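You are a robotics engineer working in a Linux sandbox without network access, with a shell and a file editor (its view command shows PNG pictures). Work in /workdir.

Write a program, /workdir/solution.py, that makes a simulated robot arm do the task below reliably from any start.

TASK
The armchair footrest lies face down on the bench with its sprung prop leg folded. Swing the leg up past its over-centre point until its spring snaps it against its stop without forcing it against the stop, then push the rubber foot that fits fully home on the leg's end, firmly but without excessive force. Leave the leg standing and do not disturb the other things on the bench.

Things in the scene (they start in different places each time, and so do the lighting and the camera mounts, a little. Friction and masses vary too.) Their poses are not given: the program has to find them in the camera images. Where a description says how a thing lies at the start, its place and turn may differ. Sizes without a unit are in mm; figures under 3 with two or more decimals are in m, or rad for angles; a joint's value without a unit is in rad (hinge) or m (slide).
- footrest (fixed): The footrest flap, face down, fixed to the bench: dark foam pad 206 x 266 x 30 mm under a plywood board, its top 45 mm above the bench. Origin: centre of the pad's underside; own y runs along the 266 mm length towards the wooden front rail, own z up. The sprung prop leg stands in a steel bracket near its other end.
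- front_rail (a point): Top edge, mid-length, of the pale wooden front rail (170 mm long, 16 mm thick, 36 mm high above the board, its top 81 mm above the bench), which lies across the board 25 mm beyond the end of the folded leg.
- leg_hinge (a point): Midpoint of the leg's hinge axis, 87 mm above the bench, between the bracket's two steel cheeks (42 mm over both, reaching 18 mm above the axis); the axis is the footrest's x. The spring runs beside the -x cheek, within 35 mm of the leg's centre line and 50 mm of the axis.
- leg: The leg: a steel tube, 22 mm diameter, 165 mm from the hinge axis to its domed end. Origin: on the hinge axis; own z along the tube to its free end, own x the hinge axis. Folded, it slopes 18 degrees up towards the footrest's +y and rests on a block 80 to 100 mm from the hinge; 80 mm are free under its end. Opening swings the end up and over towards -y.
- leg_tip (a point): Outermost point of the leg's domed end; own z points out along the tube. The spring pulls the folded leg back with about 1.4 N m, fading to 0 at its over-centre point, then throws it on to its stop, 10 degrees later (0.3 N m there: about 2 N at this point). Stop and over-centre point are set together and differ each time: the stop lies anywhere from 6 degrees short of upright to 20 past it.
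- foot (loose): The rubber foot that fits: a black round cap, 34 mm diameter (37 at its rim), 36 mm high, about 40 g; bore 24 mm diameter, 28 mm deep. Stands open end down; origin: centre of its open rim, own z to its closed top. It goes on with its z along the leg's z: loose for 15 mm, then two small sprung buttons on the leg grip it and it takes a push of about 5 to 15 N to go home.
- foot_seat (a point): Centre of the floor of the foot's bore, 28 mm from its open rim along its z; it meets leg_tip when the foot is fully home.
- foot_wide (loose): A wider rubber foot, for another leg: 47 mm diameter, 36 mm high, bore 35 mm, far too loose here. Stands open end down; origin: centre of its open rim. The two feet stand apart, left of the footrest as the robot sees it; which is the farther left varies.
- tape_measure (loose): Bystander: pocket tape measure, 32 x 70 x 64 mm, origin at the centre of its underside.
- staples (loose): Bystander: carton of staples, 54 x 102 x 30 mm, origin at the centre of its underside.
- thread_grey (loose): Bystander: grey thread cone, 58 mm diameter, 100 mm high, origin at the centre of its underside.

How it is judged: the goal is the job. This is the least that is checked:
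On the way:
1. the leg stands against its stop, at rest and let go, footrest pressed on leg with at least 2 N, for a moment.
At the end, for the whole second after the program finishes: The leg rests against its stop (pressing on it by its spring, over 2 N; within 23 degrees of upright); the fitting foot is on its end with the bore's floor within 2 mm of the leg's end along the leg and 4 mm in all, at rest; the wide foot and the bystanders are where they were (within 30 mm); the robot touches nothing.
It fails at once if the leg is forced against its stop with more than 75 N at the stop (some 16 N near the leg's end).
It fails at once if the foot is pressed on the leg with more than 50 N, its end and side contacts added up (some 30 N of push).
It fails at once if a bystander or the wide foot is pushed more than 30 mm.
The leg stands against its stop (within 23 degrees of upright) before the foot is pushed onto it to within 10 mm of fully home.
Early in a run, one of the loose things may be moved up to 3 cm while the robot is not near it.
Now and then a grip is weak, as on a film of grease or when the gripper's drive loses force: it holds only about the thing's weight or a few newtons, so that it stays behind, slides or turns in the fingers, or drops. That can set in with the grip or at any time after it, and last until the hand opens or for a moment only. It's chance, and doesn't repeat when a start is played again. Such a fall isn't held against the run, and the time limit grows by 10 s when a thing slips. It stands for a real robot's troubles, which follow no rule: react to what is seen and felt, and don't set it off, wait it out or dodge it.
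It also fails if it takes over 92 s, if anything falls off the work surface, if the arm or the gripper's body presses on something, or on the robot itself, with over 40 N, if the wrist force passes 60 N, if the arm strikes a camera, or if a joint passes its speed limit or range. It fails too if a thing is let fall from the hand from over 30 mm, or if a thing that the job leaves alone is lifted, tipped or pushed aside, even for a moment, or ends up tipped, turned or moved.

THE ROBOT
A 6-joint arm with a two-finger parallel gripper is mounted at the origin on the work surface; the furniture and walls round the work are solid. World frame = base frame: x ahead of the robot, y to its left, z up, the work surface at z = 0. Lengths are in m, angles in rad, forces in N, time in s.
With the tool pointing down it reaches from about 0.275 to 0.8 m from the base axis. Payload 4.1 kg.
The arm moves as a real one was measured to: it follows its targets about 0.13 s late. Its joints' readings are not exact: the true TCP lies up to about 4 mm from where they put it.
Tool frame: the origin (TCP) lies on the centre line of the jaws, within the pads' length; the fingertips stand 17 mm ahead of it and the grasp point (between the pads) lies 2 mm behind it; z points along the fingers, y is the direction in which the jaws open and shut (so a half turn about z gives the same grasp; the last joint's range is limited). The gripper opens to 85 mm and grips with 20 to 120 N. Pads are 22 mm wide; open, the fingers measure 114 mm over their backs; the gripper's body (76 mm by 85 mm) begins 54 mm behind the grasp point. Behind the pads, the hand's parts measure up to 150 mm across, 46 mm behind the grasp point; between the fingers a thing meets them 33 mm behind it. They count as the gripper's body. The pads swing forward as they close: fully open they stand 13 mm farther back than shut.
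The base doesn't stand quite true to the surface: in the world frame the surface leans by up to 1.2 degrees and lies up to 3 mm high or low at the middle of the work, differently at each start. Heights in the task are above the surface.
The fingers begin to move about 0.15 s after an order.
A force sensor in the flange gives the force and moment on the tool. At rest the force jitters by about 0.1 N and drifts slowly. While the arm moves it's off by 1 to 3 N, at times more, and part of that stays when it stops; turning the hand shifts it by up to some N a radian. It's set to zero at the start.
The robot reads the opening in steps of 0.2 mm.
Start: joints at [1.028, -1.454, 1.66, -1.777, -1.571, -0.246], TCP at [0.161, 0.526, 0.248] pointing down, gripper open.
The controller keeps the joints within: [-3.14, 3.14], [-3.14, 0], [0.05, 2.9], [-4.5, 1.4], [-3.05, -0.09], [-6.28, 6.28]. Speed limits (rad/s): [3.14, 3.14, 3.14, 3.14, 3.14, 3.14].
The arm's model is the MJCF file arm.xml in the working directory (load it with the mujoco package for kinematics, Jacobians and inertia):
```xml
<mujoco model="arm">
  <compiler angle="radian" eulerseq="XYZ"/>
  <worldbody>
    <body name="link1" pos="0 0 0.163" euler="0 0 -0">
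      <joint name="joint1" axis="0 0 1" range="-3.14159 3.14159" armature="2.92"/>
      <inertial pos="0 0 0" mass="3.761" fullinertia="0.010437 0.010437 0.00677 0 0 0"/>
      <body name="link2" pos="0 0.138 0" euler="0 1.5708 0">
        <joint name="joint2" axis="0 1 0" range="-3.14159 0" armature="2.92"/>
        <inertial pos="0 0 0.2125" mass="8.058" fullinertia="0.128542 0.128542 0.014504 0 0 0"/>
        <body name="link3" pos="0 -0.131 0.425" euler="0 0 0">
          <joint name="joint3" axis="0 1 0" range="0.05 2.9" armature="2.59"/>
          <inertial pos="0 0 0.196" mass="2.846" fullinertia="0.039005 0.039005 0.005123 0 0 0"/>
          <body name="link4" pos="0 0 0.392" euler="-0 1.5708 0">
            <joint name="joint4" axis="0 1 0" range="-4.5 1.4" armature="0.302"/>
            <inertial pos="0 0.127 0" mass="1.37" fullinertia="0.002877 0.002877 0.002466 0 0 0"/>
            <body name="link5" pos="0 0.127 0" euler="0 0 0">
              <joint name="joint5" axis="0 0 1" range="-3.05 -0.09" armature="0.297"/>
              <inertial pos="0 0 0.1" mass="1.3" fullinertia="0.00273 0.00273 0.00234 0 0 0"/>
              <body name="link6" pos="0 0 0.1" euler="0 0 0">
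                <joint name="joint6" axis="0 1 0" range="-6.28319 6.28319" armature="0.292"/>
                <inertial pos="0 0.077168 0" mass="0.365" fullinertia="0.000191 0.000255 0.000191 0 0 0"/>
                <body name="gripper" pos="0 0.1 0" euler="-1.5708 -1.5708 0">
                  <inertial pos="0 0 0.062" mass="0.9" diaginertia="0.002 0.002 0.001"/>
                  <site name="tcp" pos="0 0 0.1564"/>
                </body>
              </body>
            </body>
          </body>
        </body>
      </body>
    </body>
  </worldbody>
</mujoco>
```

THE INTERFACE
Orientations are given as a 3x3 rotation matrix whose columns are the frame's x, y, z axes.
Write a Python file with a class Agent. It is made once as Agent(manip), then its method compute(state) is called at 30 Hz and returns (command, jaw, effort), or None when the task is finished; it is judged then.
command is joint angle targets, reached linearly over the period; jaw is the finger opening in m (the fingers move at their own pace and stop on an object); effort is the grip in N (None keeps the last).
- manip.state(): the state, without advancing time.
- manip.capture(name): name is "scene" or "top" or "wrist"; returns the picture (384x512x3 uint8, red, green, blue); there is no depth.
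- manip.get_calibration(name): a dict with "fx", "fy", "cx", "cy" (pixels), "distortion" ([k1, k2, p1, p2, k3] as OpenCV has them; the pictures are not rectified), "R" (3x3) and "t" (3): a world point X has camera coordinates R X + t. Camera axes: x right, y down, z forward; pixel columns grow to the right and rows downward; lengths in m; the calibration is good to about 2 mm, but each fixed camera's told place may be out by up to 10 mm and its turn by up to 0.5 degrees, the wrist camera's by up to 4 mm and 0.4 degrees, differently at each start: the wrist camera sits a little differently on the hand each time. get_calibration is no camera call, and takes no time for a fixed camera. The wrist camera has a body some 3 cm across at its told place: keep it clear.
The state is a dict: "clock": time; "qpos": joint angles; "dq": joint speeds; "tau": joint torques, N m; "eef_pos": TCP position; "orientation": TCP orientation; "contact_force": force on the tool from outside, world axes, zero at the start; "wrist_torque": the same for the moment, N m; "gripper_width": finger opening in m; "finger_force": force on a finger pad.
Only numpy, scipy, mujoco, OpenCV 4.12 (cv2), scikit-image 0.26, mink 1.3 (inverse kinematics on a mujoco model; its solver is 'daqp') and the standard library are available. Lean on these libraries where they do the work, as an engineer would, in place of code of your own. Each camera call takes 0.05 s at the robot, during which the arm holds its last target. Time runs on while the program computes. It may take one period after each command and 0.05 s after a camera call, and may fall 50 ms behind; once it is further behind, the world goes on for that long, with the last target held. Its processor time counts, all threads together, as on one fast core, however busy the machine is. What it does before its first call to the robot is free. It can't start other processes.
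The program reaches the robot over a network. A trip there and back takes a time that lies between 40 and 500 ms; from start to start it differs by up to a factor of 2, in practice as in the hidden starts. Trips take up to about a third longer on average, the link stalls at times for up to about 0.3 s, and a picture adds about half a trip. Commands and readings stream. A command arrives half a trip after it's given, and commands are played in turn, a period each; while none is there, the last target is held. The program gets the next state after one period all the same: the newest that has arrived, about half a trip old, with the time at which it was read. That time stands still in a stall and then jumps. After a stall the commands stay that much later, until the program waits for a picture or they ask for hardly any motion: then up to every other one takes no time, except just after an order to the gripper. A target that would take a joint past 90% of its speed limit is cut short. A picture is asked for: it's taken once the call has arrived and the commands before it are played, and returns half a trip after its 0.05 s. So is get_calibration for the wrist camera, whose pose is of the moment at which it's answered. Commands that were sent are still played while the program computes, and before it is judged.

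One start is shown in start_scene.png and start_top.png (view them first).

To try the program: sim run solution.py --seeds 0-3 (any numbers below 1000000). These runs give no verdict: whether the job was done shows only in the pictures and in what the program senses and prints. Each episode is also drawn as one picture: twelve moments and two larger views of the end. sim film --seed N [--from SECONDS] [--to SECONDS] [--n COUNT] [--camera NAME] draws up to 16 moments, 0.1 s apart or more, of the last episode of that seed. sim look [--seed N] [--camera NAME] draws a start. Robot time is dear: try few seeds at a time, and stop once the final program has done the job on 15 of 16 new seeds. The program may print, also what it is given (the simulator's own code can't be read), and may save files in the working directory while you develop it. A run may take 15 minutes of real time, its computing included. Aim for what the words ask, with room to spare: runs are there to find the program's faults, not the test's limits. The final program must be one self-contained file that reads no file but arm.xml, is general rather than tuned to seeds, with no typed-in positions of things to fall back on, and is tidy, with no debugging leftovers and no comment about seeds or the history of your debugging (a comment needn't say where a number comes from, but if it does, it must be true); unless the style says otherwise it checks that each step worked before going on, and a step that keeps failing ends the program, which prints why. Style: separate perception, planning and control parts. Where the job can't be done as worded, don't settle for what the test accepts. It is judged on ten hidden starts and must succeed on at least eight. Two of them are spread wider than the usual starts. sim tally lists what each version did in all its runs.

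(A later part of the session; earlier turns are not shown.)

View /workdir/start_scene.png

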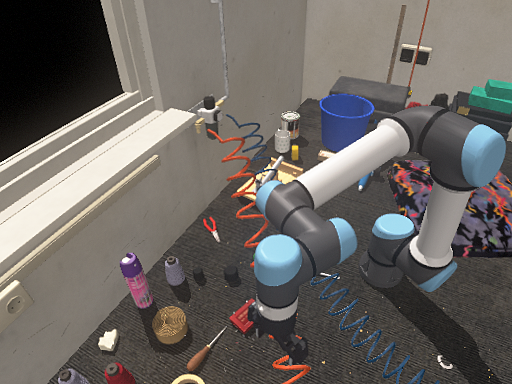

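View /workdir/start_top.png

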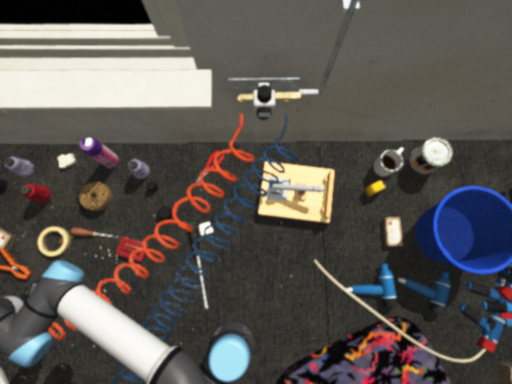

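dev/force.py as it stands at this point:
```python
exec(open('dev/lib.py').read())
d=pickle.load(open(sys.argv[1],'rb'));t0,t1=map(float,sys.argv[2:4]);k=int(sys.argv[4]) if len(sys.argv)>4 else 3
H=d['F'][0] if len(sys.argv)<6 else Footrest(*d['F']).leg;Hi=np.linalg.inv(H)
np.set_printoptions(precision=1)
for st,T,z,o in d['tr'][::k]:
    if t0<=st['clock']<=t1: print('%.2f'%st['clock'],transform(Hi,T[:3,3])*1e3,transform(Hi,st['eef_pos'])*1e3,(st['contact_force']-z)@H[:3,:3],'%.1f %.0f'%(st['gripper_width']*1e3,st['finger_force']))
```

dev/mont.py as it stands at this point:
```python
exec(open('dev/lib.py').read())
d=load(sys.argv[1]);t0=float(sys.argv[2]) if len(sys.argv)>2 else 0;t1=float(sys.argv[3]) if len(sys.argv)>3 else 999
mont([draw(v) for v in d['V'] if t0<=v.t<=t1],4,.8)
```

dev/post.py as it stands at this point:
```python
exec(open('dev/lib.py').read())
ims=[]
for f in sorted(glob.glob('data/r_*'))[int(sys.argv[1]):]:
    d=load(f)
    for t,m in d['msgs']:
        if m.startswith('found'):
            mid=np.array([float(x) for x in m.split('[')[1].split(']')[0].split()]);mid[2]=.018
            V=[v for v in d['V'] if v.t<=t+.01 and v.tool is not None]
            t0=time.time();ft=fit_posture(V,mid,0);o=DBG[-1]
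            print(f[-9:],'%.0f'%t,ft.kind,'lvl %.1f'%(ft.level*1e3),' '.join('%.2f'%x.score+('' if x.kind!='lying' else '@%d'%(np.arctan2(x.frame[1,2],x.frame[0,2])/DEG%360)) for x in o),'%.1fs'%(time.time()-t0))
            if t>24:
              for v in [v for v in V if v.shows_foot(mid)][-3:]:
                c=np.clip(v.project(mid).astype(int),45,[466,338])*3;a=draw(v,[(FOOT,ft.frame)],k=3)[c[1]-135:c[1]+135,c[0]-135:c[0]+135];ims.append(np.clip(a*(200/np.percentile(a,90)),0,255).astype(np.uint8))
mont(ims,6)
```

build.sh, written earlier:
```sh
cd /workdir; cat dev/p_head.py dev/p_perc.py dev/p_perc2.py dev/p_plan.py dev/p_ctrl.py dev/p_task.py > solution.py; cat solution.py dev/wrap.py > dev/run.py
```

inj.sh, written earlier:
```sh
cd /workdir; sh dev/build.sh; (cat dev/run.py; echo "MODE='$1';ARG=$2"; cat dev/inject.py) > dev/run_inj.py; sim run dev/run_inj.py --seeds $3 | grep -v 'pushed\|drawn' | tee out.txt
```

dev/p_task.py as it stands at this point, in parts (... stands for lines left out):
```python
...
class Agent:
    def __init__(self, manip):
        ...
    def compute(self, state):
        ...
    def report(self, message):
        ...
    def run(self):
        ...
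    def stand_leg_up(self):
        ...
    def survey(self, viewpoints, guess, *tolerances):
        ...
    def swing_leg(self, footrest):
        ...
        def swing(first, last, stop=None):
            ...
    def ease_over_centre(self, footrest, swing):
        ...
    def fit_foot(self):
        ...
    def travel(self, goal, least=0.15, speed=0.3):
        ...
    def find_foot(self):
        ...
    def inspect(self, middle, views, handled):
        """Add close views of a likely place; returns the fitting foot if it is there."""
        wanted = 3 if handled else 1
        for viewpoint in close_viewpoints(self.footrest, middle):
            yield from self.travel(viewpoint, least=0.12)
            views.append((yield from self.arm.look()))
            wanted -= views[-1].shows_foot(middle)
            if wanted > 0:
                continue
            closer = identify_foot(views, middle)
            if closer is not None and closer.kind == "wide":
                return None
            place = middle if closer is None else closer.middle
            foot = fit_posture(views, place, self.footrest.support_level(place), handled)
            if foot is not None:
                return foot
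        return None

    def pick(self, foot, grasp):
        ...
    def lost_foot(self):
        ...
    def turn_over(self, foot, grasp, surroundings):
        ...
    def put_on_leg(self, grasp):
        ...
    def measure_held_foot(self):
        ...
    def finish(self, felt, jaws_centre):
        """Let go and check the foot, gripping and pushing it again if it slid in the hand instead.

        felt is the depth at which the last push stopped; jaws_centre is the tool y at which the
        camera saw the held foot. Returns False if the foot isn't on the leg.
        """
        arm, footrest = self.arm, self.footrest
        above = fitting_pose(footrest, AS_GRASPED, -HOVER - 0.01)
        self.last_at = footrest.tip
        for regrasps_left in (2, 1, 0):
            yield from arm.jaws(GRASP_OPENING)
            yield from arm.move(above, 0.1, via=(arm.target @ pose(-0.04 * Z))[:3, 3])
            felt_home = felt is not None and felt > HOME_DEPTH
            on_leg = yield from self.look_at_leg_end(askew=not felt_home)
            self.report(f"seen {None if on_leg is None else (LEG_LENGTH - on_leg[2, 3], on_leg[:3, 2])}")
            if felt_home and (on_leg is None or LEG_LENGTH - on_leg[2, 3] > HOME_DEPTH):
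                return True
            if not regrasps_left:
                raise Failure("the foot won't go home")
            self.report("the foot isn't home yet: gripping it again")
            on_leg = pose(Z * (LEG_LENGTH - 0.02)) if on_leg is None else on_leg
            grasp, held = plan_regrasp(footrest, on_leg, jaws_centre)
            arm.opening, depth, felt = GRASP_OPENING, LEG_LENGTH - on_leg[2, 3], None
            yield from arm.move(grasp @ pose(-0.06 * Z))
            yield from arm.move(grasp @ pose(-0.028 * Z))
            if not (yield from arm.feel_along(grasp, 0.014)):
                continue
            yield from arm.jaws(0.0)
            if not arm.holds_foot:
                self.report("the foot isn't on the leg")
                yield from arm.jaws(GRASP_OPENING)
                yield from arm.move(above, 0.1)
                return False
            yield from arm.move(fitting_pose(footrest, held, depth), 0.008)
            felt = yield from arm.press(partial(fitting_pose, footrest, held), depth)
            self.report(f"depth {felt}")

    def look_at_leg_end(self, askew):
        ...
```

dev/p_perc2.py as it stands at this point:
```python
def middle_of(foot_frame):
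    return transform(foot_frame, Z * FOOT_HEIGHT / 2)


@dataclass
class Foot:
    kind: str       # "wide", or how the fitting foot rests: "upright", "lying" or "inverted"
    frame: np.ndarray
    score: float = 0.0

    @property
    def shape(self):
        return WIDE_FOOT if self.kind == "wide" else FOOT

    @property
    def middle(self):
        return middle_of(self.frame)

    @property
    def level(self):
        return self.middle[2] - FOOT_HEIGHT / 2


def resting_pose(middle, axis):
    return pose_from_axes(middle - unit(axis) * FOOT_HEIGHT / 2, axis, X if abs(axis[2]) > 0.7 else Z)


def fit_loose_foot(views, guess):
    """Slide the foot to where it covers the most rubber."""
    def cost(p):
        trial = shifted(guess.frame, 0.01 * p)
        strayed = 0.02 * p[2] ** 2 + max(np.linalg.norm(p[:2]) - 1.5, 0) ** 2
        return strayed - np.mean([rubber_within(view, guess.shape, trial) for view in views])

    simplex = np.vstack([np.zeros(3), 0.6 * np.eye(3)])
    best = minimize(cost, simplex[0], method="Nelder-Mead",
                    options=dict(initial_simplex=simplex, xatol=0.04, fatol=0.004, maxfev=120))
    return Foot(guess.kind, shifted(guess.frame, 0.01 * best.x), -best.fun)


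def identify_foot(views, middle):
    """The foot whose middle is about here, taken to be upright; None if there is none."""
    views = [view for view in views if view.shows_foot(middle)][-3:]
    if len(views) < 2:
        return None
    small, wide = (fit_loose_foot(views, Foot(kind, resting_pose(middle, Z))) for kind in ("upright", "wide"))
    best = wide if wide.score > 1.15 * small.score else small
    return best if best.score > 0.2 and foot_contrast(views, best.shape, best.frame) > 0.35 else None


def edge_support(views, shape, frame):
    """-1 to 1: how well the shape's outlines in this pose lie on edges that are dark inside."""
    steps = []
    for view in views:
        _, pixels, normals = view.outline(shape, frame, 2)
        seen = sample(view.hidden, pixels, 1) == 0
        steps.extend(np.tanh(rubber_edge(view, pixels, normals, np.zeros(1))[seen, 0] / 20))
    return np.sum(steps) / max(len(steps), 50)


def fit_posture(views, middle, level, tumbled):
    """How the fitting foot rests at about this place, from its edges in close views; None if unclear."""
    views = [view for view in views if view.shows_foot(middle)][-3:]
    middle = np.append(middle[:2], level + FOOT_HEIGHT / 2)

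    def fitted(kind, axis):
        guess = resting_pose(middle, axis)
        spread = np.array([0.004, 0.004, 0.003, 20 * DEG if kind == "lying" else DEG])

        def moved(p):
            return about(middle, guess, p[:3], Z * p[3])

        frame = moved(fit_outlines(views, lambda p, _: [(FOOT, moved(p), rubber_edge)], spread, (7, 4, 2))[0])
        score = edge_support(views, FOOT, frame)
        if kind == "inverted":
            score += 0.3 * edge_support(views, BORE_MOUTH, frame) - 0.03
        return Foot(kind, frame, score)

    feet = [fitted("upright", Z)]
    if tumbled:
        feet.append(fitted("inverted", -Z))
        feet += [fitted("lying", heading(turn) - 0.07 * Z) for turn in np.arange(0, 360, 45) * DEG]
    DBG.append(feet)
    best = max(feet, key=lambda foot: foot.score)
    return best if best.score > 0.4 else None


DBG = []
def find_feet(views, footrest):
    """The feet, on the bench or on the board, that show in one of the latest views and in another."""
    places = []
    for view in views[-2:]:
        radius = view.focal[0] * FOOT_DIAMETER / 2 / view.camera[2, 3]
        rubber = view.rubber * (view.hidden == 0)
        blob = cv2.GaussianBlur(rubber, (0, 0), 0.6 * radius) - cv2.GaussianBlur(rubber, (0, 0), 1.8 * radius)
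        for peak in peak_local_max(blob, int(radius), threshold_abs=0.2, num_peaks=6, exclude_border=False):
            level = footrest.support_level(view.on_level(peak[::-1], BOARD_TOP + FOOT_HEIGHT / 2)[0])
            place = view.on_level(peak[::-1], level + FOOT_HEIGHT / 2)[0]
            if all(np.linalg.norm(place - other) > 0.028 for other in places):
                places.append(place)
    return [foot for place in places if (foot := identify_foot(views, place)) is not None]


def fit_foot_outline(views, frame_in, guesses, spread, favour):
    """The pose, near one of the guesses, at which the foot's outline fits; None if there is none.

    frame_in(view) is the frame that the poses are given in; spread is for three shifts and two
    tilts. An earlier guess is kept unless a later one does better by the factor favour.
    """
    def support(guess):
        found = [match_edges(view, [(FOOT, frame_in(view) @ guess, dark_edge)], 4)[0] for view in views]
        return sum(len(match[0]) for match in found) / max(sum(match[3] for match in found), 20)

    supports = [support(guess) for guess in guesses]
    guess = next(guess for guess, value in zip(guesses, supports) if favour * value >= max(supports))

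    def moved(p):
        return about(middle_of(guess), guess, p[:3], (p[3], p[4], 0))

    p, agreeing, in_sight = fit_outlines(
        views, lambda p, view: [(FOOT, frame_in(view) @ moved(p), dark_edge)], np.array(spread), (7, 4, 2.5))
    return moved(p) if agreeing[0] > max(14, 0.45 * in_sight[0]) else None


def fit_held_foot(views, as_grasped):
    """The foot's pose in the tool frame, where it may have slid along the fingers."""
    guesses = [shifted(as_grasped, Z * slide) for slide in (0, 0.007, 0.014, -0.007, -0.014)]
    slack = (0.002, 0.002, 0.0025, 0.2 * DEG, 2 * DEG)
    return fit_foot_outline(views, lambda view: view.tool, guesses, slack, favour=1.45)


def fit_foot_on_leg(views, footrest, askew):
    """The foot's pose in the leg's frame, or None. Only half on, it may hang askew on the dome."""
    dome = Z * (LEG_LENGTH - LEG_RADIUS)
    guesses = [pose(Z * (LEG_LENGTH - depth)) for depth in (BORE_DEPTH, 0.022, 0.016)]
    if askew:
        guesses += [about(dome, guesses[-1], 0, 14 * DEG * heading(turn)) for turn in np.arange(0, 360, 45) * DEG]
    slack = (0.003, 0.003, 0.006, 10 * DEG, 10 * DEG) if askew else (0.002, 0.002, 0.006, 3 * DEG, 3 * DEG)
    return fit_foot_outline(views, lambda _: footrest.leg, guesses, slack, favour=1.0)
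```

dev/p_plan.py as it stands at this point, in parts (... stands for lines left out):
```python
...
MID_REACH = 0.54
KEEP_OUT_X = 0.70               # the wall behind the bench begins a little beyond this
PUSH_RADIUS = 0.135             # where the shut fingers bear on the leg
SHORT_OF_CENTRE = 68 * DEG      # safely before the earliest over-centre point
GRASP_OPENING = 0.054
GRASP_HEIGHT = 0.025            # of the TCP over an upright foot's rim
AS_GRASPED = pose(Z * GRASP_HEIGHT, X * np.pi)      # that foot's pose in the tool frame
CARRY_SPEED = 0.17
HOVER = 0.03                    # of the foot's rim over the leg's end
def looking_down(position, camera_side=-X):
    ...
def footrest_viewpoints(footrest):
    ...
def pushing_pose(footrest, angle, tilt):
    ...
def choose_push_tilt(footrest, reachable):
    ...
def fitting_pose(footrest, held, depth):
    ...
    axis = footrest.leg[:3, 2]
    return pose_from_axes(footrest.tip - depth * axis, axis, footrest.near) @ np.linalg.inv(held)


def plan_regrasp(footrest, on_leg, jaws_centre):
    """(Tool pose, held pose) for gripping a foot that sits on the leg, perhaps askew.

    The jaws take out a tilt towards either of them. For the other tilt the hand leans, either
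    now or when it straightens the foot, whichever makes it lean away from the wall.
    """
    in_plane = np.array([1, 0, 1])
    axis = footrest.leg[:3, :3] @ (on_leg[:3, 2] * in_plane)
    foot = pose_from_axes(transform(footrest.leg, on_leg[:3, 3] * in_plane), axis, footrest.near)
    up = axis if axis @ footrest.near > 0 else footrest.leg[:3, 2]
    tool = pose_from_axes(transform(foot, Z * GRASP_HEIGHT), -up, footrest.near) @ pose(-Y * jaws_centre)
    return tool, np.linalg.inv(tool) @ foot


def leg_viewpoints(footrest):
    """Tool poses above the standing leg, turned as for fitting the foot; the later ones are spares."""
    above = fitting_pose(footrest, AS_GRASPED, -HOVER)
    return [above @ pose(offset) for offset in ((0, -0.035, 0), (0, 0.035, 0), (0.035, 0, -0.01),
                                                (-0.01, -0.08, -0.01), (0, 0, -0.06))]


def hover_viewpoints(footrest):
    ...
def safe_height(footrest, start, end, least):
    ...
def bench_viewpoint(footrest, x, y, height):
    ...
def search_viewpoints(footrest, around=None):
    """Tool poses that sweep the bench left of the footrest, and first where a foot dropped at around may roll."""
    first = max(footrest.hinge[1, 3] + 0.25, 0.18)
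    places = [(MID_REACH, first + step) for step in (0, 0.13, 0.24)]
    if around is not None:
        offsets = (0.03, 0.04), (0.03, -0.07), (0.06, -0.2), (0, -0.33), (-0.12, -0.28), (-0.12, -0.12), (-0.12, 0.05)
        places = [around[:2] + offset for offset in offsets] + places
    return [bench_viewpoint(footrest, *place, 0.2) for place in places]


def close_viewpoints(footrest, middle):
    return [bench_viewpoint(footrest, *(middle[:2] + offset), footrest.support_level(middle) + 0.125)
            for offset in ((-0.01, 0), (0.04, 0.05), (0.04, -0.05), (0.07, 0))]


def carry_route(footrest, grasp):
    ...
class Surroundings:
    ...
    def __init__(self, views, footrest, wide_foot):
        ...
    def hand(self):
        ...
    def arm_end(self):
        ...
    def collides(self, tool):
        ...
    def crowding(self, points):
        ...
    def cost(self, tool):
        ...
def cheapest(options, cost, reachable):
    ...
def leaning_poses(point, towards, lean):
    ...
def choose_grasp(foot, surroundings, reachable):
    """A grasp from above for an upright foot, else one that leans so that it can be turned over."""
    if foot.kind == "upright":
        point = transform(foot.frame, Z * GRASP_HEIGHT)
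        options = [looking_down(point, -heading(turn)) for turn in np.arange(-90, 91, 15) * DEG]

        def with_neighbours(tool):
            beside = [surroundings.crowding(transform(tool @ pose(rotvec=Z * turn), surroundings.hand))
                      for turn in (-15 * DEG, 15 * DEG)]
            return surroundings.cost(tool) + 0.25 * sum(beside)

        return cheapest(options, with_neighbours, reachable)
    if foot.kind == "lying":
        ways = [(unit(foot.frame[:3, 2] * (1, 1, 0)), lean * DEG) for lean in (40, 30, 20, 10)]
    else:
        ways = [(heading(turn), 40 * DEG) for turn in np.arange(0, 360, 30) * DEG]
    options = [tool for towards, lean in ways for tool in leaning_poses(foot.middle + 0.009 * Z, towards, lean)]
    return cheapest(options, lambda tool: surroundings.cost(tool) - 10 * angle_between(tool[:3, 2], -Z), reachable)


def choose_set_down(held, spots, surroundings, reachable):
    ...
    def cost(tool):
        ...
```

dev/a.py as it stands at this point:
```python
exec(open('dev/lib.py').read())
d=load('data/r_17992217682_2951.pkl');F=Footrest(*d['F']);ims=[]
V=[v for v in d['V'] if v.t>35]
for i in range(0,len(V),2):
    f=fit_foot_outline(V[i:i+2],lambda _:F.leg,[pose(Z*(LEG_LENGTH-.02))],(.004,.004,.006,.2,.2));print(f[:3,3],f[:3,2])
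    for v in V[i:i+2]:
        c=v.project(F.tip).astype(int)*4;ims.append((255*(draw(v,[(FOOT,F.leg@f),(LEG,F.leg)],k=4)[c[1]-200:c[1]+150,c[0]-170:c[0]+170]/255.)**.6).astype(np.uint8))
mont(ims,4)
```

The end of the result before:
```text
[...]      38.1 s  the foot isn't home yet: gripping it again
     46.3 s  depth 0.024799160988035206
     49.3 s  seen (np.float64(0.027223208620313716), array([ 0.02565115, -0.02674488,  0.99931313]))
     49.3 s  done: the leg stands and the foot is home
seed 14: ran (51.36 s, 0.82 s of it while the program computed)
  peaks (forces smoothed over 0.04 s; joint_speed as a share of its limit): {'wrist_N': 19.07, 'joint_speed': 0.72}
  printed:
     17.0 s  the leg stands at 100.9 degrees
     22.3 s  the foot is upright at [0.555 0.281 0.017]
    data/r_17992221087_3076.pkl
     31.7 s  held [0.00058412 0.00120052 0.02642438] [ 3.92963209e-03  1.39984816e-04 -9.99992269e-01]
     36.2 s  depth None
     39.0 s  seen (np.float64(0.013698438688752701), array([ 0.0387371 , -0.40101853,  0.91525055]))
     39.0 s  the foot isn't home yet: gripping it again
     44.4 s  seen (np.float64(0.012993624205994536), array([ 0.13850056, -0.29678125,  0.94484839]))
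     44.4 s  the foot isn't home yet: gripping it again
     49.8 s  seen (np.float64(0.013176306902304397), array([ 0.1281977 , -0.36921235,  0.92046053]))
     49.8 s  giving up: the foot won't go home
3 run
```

```bash
cd /workdir; python3 dev/force.py data/r_17992221087_3076.pkl 40 43 4 leg; python3 dev/force.py data/r_17992220948_3074.pkl 41.5 46.5 6 leg;python3 dev/force.py data/r_17992221126_3073.pkl 44.5 49.5 6 leg
```

```text
40.09 [  2.1   1.2 204.3] [  2.1   1.2 204.4] [0.1 0.8 0.8] 54.0 0
40.23 [  2.    1.2 203.3] [  2.1   1.2 204.3] [-0.1 -0.2  0.1] 54.0 0
40.36 [  1.9   1.2 201.5] [  2.    1.2 204.1] [-0.3 -0.6  0.4] 54.0 0
40.49 [  1.9   1.2 199.6] [  2.    1.2 202.8] [-0.4 -0.2 -0.1] 54.0 0
40.62 [  1.8   1.2 197.7] [  1.9   1.2 201. ] [-0.5  0.2 -0.2] 54.0 0
40.76 [  1.7   1.2 195.9] [  1.8   1.2 199.1] [-0.7  0.1 -0.2] 54.0 0
40.89 [  1.6   1.2 194. ] [  1.8   1.2 197.3] [-1.1 -0.4  0.1] 54.0 0
41.02 [  1.5   1.2 192.1] [  1.7   1.2 195.4] [-1.  -1.   0.2] 54.0 0
41.16 [  1.5   1.2 190.3] [  1.6   1.2 193.5] [-1.1 -0.6 -0.5] 54.0 0
41.29 [  1.4   1.2 188.4] [  1.5   1.2 191.7] [-0.7 -0.3 -0.6] 54.0 0
41.42 [  1.3   1.2 186.5] [  1.4   1.2 189.8] [-0.5 -0.4 -0.7] 54.0 0
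41.56 [  1.2   1.2 184.7] [  1.3   1.1 188. ] [-0.1 -2.3  2.4] 54.0 2
41.69 [  1.1   1.2 182.8] [  1.2   1.  186.3] [-0.1 -1.9  4.5] 54.0 3
41.83 [  1.4   1.2 189.1] [  1.    1.1 184.6] [-0.1 -2.8  7.6] 54.0 4
41.96 [  2.    1.2 203.4] [  1.    1.  184.3] [-0.9 -1.6  1. ] 54.0 2
42.09 [  2.1   1.2 204.3] [  1.6   1.1 193.9] [ 0.3 -0.2 -0.7] 54.0 0
42.23 [  2.3   1.2 209.9] [  1.8   1.3 202.6] [-0.3  0.9 -0.1] 54.0 0
42.36 [  2.6   1.  226.1] [  2.1   1.2 205. ] [-1.  -0.4 -1.4] 54.0 0
42.49 [  1.7   0.6 233.7] [  2.5   1.1 214.8] [-0.1 -0.7 -1.1] 54.0 0
42.62 [  0.2   0.1 230.9] [  2.2   1.  228.1] [0.4 0.4 0.1] 54.0 0
42.76 [  0.    4.1 230. ] [  1.1   0.5 232.2] [-0.4  0.4 -0.3] 54.0 0
42.89 [  0.   26.2 230. ] [  0.3   0.5 230.6] [-0.3 -0.3 -1.3] 54.0 0
41.52 [  6.4   0.2 173.5] [  6.9   0.2 175.5] [ 0.5 -0.6 -0.3] 54.0 0
41.73 [  6.4   0.2 173.5] [  6.4   0.2 173.7] [ 0.3 -0.5  0.1] 54.0 0
41.92 [  6.4   0.2 173.5] [  6.4   0.2 173.5] [ 0.8 -0.4  0. ] 54.0 0
42.12 [  6.4   0.2 173.5] [  6.3   0.1 173.5] [ 0.2 -1.9 -1.5] 33.0 40
42.33 [  6.    0.2 173.6] [  6.3   0.1 173.5] [ 0.3 -1.7 -1. ] 32.8 40
42.52 [  4.2   0.2 173.9] [  6.2   0.  173.4] [ 1.1 -1.3 -0.7] 32.8 40
42.73 [  1.8   0.2 174.2] [  4.7   0.1 173.8] [ 0.2 -0.6 -0.9] 32.8 40
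42.92 [  0.2   0.2 174.5] [  2.2   0.2 174.2] [-1.5 -0.5 -1. ] 32.8 40
43.12 [ -0.    0.2 174. ] [  0.3   0.2 174.5] [-1.5 -1.4 -0.3] 32.8 40
43.33 [ -0.    0.2 172.9] [ -0.3   0.2 174.4] [-2.3 -1.2  2.1] 32.8 40
43.52 [ -0.1   0.1 171.9] [ -0.4   0.2 173.5] [-3.4 -0.8  2. ] 32.8 40
43.73 [ -0.2   0.1 171. ] [ -0.4   0.2 172.5] [-3.4 -0.6  1.3] 32.8 40
43.92 [ -0.2   0.1 170. ] [ -0.5   0.2 171.6] [-2.5 -0.7  2.8] 32.8 40
44.12 [ -0.3   0.1 169.1] [ -0.5   0.2 170.6] [-3.1 -1.   1.4] 32.8 40
44.33 [ -0.4   0.1 168.1] [ -0.6   0.1 169.6] [-2.5 -0.6  1.5] 32.8 40
44.52 [ -0.4   0.1 167. ] [ -0.7   0.1 168.7] [-3.  -0.5  1.6] 32.8 40
44.73 [ -0.4   0.1 166.4] [ -0.7   0.1 167.7] [-2.2 -1.1  2.8] 32.8 40
44.92 [ -0.5   0.1 165.9] [ -0.7   0.1 166.9] [-3.  -0.7  0.3] 32.8 40
45.12 [ -0.6   0.  165.4] [ -0.8   0.1 166.5] [-2.5 -1.1  2.5] 32.8 40
45.33 [ -0.6   0.  164.9] [ -0.8   0.1 166. ] [-1.5 -0.5  2.9] 32.8 40
45.52 [ -0.6   0.  164.4] [ -0.9   0.1 165.7] [-0.1 -0.8  7.3] 32.8 41
45.73 [ -0.6   0.  164.1] [ -1.    0.2 165.4] [ 1.3 -0.4 10.1] 32.8 41
45.92 [ -0.6   0.  163.9] [ -1.    0.2 165.3] [ 2.2 -0.5 13.1] 32.8 41
46.12 [ -0.6   0.  163.8] [ -1.    0.2 165.2] [ 2.6 -0.7 14.8] 32.8 41
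46.33 [ -0.6   0.  163.8] [ -1.    0.2 165.2] [ 2.5 -0.5 15.7] 32.8 41
44.69 [ -0.   -0.8 174.4] [ -0.   -0.8 174.8] [-1.1  0.1  0.5] 54.0 0
44.89 [ -0.   -0.8 174.4] [ -0.   -0.8 174.4] [-0.8 -0.2  0.7] 54.0 0
45.09 [ -0.   -0.8 174.4] [ -0.1  -0.9 174.5] [-0.7 -2.   2. ] 34.8 31
45.29 [ -0.   -0.8 174.4] [ -0.   -1.1 174.2] [-1.3 -2.3 -1.6] 33.8 39
45.49 [ -0.   -0.8 174.1] [  0.   -1.2 174.1] [-1.8 -2.7 -2.6] 33.8 39
45.69 [ -0.1  -0.9 173.4] [ -0.2  -1.1 174.2] [-4.3 -3.3 -1.2] 33.8 39
45.89 [ -0.2  -0.9 172.6] [ -0.4  -1.  173.8] [-3.4 -2.4  1.1] 33.8 39
46.09 [ -0.3  -1.  171.8] [ -0.4  -1.1 173. ] [-3.5 -2.5  2.1] 33.8 39
46.29 [ -0.3  -1.  171. ] [ -0.5  -1.1 172.2] [-3.8 -2.8  1.4] 33.8 39
46.49 [ -0.4  -1.1 170.3] [ -0.6  -1.2 171.5] [-3.3 -3.   1.2] 33.8 39
46.69 [ -0.5  -1.2 169.5] [ -0.6  -1.2 170.7] [-3.3 -3.1  3.4] 33.8 40
46.89 [ -0.6  -1.3 168.7] [ -0.7  -1.3 169.9] [-2.7 -3.5  3.2] 33.8 39
47.09 [ -0.6  -1.3 167.9] [ -0.8  -1.4 169.2] [-2.6 -3.2  3.1] 33.8 39
47.29 [ -0.7  -1.4 167. ] [ -0.8  -1.5 168.4] [-2.1 -3.3  4.5] 33.8 40
47.49 [ -0.7  -1.5 166.5] [ -0.9  -1.5 167.6] [-1.4 -3.1  4.6] 33.8 40
47.69 [ -0.8  -1.6 166.1] [ -0.9  -1.6 166.9] [-1.7 -3.4  4.2] 33.8 39
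47.89 [ -0.8  -1.6 165.7] [ -0.9  -1.7 166.5] [-1.2 -3.7  5.3] 33.8 40
48.09 [ -0.8  -1.7 165.2] [ -1.   -1.7 166.1] [-0.6 -3.5  6. ] 33.8 40
48.29 [ -0.8  -1.8 164.8] [ -1.   -1.8 165.7] [-0.4 -3.5  6.5] 33.8 40
48.48 [ -0.8  -1.9 164.4] [ -1.   -1.8 165.3] [-0.2 -4.   7. ] 33.8 40
48.69 [ -0.8  -2.  164. ] [ -1.   -1.9 164.9] [ 0.3 -3.3  7.9] 33.8 40
48.89 [ -0.8  -2.  163.7] [ -1.1  -1.9 164.7] [ 1.3 -3.6 10.6] 33.8 40
49.09 [ -0.8  -2.1 163.5] [ -1.1  -1.9 164.5] [ 2.2 -3.7 14.2] 33.8 40
49.29 [ -0.8  -2.1 163.5] [ -1.1  -1.9 164.4] [ 2.9 -3.9 16.3] 33.8 40
49.49 [ -0.8  -2.1 163.5] [ -1.1  -1.9 164.4] [ 2.6 -3.8 16.5] 33.8 40
```

```bash
cd /workdir; python3 - <<'E'
exec(open('dev/ed.py').read())
sub('dev/p_task.py',("arm.opening, depth, felt = GRASP_OPENING, LEG_LENGTH - on_leg[2, 3], None","depth, felt = LEG_LENGTH - on_leg[2, 3], None"))
E
cat >> dev/inject.py <<'E'
    def stand_leg_up(s):
        if MODE!='invert': return (yield from super().stand_leg_up())
        s.footrest=spot_footrest(s.arm.look_fixed('top')); s.footrest.angle=90*DEG
        yield from s.arm.move(looking_down((.5,.1,.3)))
    def find_foot(s):
        foot,sur=yield from super().find_foot()
        if MODE=='invert':
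            s.n=getattr(s,'n',0)+1; print('real',foot.kind,[round(float(f.score),2) for f in DBG[-1]])
            if s.n<=2: foot=Foot('inverted' if s.n==1 else 'lying',about(foot.middle,foot.frame,0,foot.frame[:3,1]*np.pi))
            elif foot.kind=='upright': raise Failure('test over')
        return foot,sur
E
sh dev/inj.sh half 0.0155 14;  sh dev/inj.sh invert 0 15-16
```

```text
seed 14: ran (58.46 s, 0.34 s of it while the program computed)
  peaks (forces smoothed over 0.04 s; joint_speed as a share of its limit): {'wrist_N': 19.07, 'joint_speed': 0.72}
  printed:
     17.0 s  the leg stands at 100.9 degrees
     20.8 s  the foot is upright at [0.555 0.281 0.017]
    data/r_17992223272_3183.pkl
     30.1 s  held [0.00013763 0.00123098 0.02593413] [ 4.26393854e-03  1.25117505e-04 -9.99990902e-01]
     34.6 s  depth None
     37.4 s  seen (np.float64(0.01381432841809202), array([ 0.03592608, -0.39758349,  0.91686241]))
     37.4 s  the foot isn't home yet: gripping it again
     43.0 s  depth 0.01677809562926583
     45.8 s  seen (np.float64(0.018021479112836608), array([ 0.0062437 , -0.24427629,  0.96968557]))
     45.8 s  the foot isn't home yet: gripping it again
     54.0 s  depth 0.0279186880429089
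     56.9 s  seen (np.float64(0.028079512441551602), array([0.04257545, 0.08153739, 0.99576051]))
     56.9 s  done: the leg stands and the foot is home
1 run
seed 15: ran (41.93 s, 1.44 s of it while the program computed)
  peaks (forces smoothed over 0.04 s; joint_speed as a share of its limit): {'wrist_N': 4.56, 'joint_speed': 0.71}
  printed:
    real upright [0.88]
     11.1 s  the foot is inverted at [0.4   0.21  0.022]
    data/r_17992224968_3215.pkl
     40.4 s  giving up: the fitting foot isn't to be seen
seed 16: ran (48.86 s, 1.48 s of it while the program computed)
  peaks (forces smoothed over 0.04 s; joint_speed as a share of its limit): {'wrist_N': 14.87, 'joint_speed': 0.71}
  printed:
    real upright [0.91]
      6.1 s  the foot is inverted at [0.555 0.242 0.021]
    data/r_17992224835_3213.pkl
    real lying [0.36, 0.31, 0.32, 0.27, 0.58, 0.16, 0.37, 0.25, 0.67, 0.25]
     21.4 s  the foot is lying at [0.56  0.242 0.018]
     26.0 s  the hand met something on its way down
    real lying [0.3, 0.2, 0.33, 0.24, 0.59, 0.17, 0.36, 0.21, 0.68, 0.24]
     30.3 s  the foot is lying at [0.56  0.242 0.018]
    real upright [0.89, 0.63, 0.48, 0.49, 0.29, 0.44, 0.48, 0.45, 0.35, 0.44]
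     47.2 s  giving up: test over
2 run
```

```bash
cd /workdir; python3 dev/force.py data/r_17992223272_3183.pkl 40.5 43.2 5 leg;python3 dev/force.py data/r_17992224835_3213.pkl 24.5 26.2 4; python3 dev/mont.py data/r_17992224968_3215.pkl 3 33; cp pics/m.png pics/z.png; python3 dev/post.py -2
```

View /workdir/pics/z.png

```text
40.66 [  0.8   1.2 176.2] [  0.8   1.2 176.8] [ 0.4 -0.  -0.2] 85.0 0
40.83 [  0.8   1.2 176.2] [  0.8   1.2 176.2] [-0.1 -0.6 -0.1] 85.0 0
40.99 [  0.8   1.2 176.2] [  0.8   1.2 176.2] [-0.  -0.5 -0.1] 80.5 0
41.16 [  0.8   1.2 176.2] [  0.8   1.2 176.2] [-0.1 -1.6  0.7] 57.4 1
41.33 [  0.8   1.2 176.2] [  0.8   1.1 176.2] [-0.1 -2.7 -0.6] 37.2 36
41.49 [  0.8   1.2 176.2] [  0.8   1.1 176.1] [ 1.2 -2.7  0. ] 37.2 36
41.66 [  0.1   1.2 176.2] [  0.8   1.1 176.1] [ 1.1 -2.6 -0.3] 37.2 36
41.83 [  0.    1.2 175.5] [  0.4   1.1 176.2] [ 0.4 -2.2  0.9] 37.1 36
41.99 [  0.    1.2 174.6] [ -0.1   1.2 176.1] [ 1.2 -2.4  5.3] 37.1 37
42.16 [  0.    1.1 173.7] [ -0.2   1.3 175.4] [ 1.2 -2.4  7.4] 37.1 38
42.33 [  0.1   1.1 173. ] [ -0.3   1.3 174.8] [-0.  -2.   8.6] 37.1 38
42.49 [  0.1   1.1 172.5] [ -0.3   1.4 174.2] [ 0.2 -2.8 12.6] 37.1 39
42.66 [  0.1   1.1 172.1] [ -0.4   1.5 173.9] [ 1.3 -1.7 17.2] 37.1 40
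42.83 [  0.1   1.1 172.1] [ -0.4   1.4 173.3] [-0.4 -1.8 13.9] 37.1 39
42.99 [  0.1   1.1 172.1] [ -0.4   1.4 173.2] [ 0.3 -2.  14.4] 37.1 39
43.16 [  0.1   1.1 172.1] [ -0.4   1.4 173.2] [ 0.1 -1.9 14.3] 37.1 39
24.56 [  43.8 -463.7  -39. ] [  43.8 -463.7  -35.4] [0.6 0.3 0. ] 54.0 0
24.68 [  43.8 -463.7  -40.8] [  43.8 -463.7  -37.2] [ 0.1 -0.4  0.9] 54.0 0
24.82 [  43.8 -463.7  -42.7] [  43.8 -463.7  -39.2] [-0.3 -0.4  0.6] 54.0 0
24.96 [  43.8 -463.7  -44.6] [  43.8 -463.7  -41. ] [0.1 0.4 0.3] 54.0 0
25.09 [  43.8 -463.7  -46.4] [  43.8 -463.7  -42.9] [-0.1  0.3  0.9] 54.0 0
25.22 [  43.8 -463.7  -48.3] [  43.8 -463.7  -44.6] [-0.   0.6  0.9] 54.0 0
25.36 [  43.8 -463.7  -50.2] [  43.8 -463.7  -46.6] [0.7 0.7 0.8] 54.0 0
25.49 [  43.8 -463.7  -52. ] [  43.8 -463.7  -48.5] [0.4 0.6 0.9] 54.0 0
25.62 [  43.8 -463.7  -53.9] [  43.8 -463.7  -50.3] [0.1 0.3 1. ] 54.0 0
25.75 [  43.8 -463.7  -54.4] [  43.6 -463.7  -51.9] [0.6 1.1 6.2] 54.0 0
25.89 [  43.8 -463.7  -39.2] [  42.9 -463.8  -52.9] [ 2.6  1.5 15.7] 54.0 0
26.02 [  43.8 -463.7  -31. ] [  43.8 -463.6  -50.7] [ 0.   0.8 -1.3] 54.0 0
26.16 [  43.8 -463.7  -11. ] [  43.7 -463.7  -38.2] [-0.4 -0.6  1. ] 54.0 0
Traceback (most recent call last):
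  File "/workdir/dev/post.py", line 14, in <module>
    mont(ims,6)
    ~~~~^^^^^^^
  File "<string>", line 23, in mont
ValueError: need at least one array to concatenate
```

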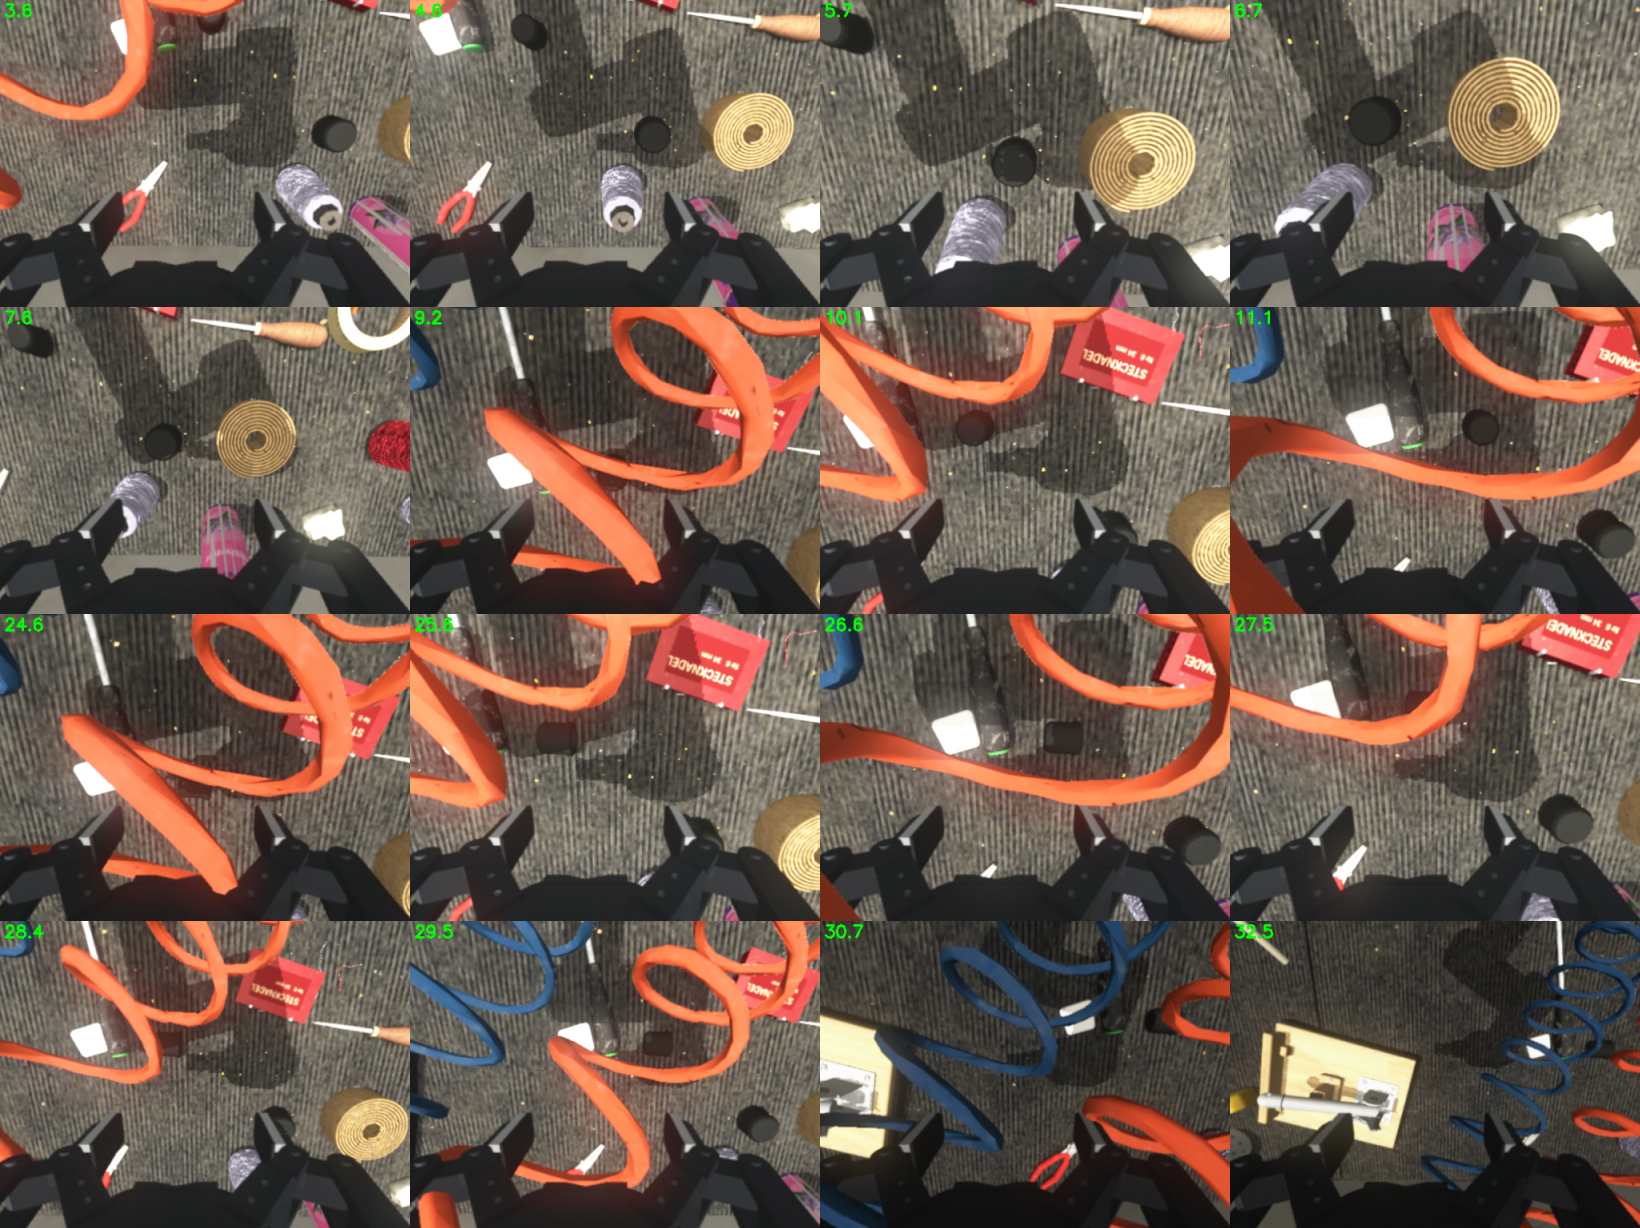

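```bash
cd /workdir; python3 - <<'E'
exec(open('dev/ed.py').read())
sub('dev/p_perc2.py',
("""        frame = moved(fit_outlines(views, lambda p, _: [(FOOT, moved(p), rubber_edge)], spread, (7, 4, 2))[0])
        score = edge_support(views, FOOT, frame)
""","""        shape = Foot(kind, guess).shape
        frame = moved(fit_outlines(views, lambda p, _: [(shape, moved(p), rubber_edge)], spread, (7, 4, 2))[0])
        score = edge_support(views, shape, frame)
"""),('feet = [fitted("upright", Z)]','feet = [fitted("upright", Z), fitted("wide", Z)]'),
("How the fitting foot rests at about this place, from its edges in close views; None if unclear.","Which foot is at about this place and how it rests, from its edges in close views; None if unclear."))
cut('dev/p_task.py',"        wanted = 3 if handled else 1","    def pick",'''        viewpoints, clear = close_viewpoints(self.footrest, middle), 0
        for viewpoint in viewpoints:
            yield from self.travel(viewpoint, least=0.12)
            views.append((yield from self.arm.look()))
            clear += views[-1].shows_foot(middle)
            if clear < (3 if handled and viewpoint is not viewpoints[-1] else 1):
                continue
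            closer = identify_foot(views, middle)
            place = middle if closer is None else closer.middle
            foot = fit_posture(views, place, self.footrest.support_level(place), handled)
            if foot is not None and foot.kind == "wide":
                self.wide_foot = foot
                return None
            if foot is not None:
                return foot
        return None

''')
sub('dev/p_plan.py',("(0.04, -0.05), (0.07, 0))","(0.04, -0.05), (0.07, 0.01), (0.02, 0.1))"),("foot.middle + 0.009 * Z","foot.middle + 0.011 * Z"),
("    places = [(MID_REACH, first + step) for step in (0, 0.13, 0.24)]\n","    places = [(MID_REACH + out, first + left) for out, left in ((0, 0), (0, 0.13), (-0.03, 0.23), (-0.1, 0.17),\n                                                                (-0.08, 0.05), (0.03, 0.07))]\n"))
cut('dev/p_plan.py',"    The jaws take out a tilt","def leg_viewpoints",'''    The hand leans as the foot does, except towards the wall: then it grips upright and leans the
    other way as it straightens the foot.
    """
    dome = Z * (LEG_LENGTH - LEG_RADIUS)
    rim = dome - on_leg[:3, 2] * ((dome - on_leg[:3, 3]) @ on_leg[:3, 2])
    axis = footrest.leg[:3, :3] @ on_leg[:3, 2]
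    foot = pose_from_axes(transform(footrest.leg, rim), axis, footrest.near)
    up = axis - footrest.near * min(axis @ footrest.near, 0)
    tool = pose_from_axes(transform(foot, Z * GRASP_HEIGHT), -up, footrest.near) @ pose(-Y * jaws_centre)
    return tool, np.linalg.inv(tool) @ foot


''')
sub('dev/inject.py',("if s.n<=2:","if s.n==1 or (foot.kind=='lying' and not getattr(s,'inv',0)):"),("            elif foot.kind=='upright'","            elif foot.kind=='inverted': s.inv=1\n            elif foot.kind=='upright'"))
E
sh dev/build.sh; cat > dev/a.py <<'E'
exec(open('dev/lib.py').read())
for f in sorted(glob.glob('data/r_*')):
    d=load(f)
    if d['F'] is None: continue
    V=[v for v in d['V'] if v.tool is not None and v.tool[1,3]>.12 and v.opening>.07 and v.tool[2,3]<.21][:3]
    if len(V)<3: continue
    o=[]
    for ft in find_feet(V[:2],Footrest(*d['F'])):
        a,b=(fit_loose_foot([v for v in V[:2] if v.shows_foot(ft.middle)],Foot(k,resting_pose(ft.middle,Z))) for k in('upright','wide'))
        fit_posture(V,ft.middle,0,False)
        o.append('%s %.2f %.2f | edge %.2f %.2f'%(ft.kind,a.score,b.score,*[x.score for x in DBG[-1]]))
    print(f[-8:],sorted(o))
    if '3215' in f: mont([x for v in V for x in(draw(v),(v.rubber[...,None].repeat(3,2)*255).astype(np.uint8))],2,.9)
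E
python3 dev/a.py
```

View /workdir/pics/m.png

```text
1548.pkl ['upright 0.49 0.24 | edge 0.79 0.11', 'wide 0.72 1.06 | edge 0.04 0.75']
1676.pkl ['upright 0.59 0.41 | edge 0.67 0.34', 'wide 0.83 1.17 | edge 0.21 0.65']
1675.pkl ['upright 0.49 0.28 | edge 0.79 0.12', 'wide 0.72 1.07 | edge 0.05 0.75']
1818.pkl ['upright 0.52 0.39 | edge 0.69 0.21', 'wide 0.80 1.06 | edge 0.09 0.82']
1817.pkl ['upright 0.61 0.42 | edge 0.92 0.38', 'wide 0.73 1.03 | edge 0.22 0.87']
1950.pkl ['upright 0.51 0.48 | edge 0.96 0.28', 'wide 0.82 1.11 | edge 0.17 0.97']
1952.pkl ['upright 0.42 0.25 | edge 0.88 0.23', 'wide 0.67 1.03 | edge 0.24 0.74']
1951.pkl ['upright 0.49 0.25 | edge 0.86 0.26', 'wide 0.69 0.96 | edge 0.09 0.91']
2362.pkl ['upright 0.51 0.48 | edge 0.95 0.25', 'wide 0.82 1.11 | edge 0.25 0.98']
2361.pkl ['upright 0.47 0.26 | edge 0.87 0.22', 'wide 0.93 1.23 | edge 0.19 0.89', 'wide 0.95 1.28 | edge -0.09 0.89']
2397.pkl ['upright 0.41 0.25 | edge 0.91 0.38', 'wide 0.59 0.76 | edge 0.01 0.63']
2398.pkl ['upright 0.61 0.35 | edge 0.77 0.26', 'wide 0.76 1.11 | edge 0.04 0.82']
2497.pkl ['upright 0.42 0.29 | edge 0.93 0.39', 'wide 0.75 1.06 | edge 0.02 0.95']
2543.pkl ['upright 0.55 0.26 | edge 0.83 0.23', 'wide 0.75 0.99 | edge -0.04 0.88']
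2759.pkl ['upright 0.41 0.27 | edge 0.93 0.39', 'wide 0.75 1.06 | edge 0.02 0.95']
2789.pkl ['upright 0.51 0.39 | edge 0.90 0.35', 'wide 0.77 1.10 | edge -0.00 0.87']
2788.pkl ['upright 0.55 0.27 | edge 0.82 0.25', 'wide 0.75 0.98 | edge -0.03 0.89']
2790.pkl ['upright 0.63 0.54 | edge 0.66 0.37', 'wide 0.84 1.24 | edge 0.31 0.83']
2951.pkl ['upright 0.47 0.33 | edge 0.96 0.34', 'wide 0.70 0.95 | edge 0.20 0.93']
2952.pkl ['upright 0.51 0.29 | edge 0.71 0.25', 'wide 0.78 1.08 | edge 0.17 0.82']
3074.pkl ['upright 0.46 0.32 | edge 0.96 0.35', 'wide 0.70 0.95 | edge 0.19 0.93']
3076.pkl ['wide 0.73 0.96 | edge 0.10 0.73']
3073.pkl ['upright 0.41 0.27 | edge 0.93 0.38', 'wide 0.75 1.06 | edge 0.02 0.95']
3183.pkl ['upright 0.57 0.66 | edge 0.77 0.38', 'wide 0.74 0.96 | edge 0.06 0.78']
3213.pkl ['upright 0.47 0.33 | edge 0.91 0.31', 'wide 0.71 0.96 | edge 0.19 0.90']
3215.pkl ['upright 0.63 0.72 | edge 0.26 0.93']
```

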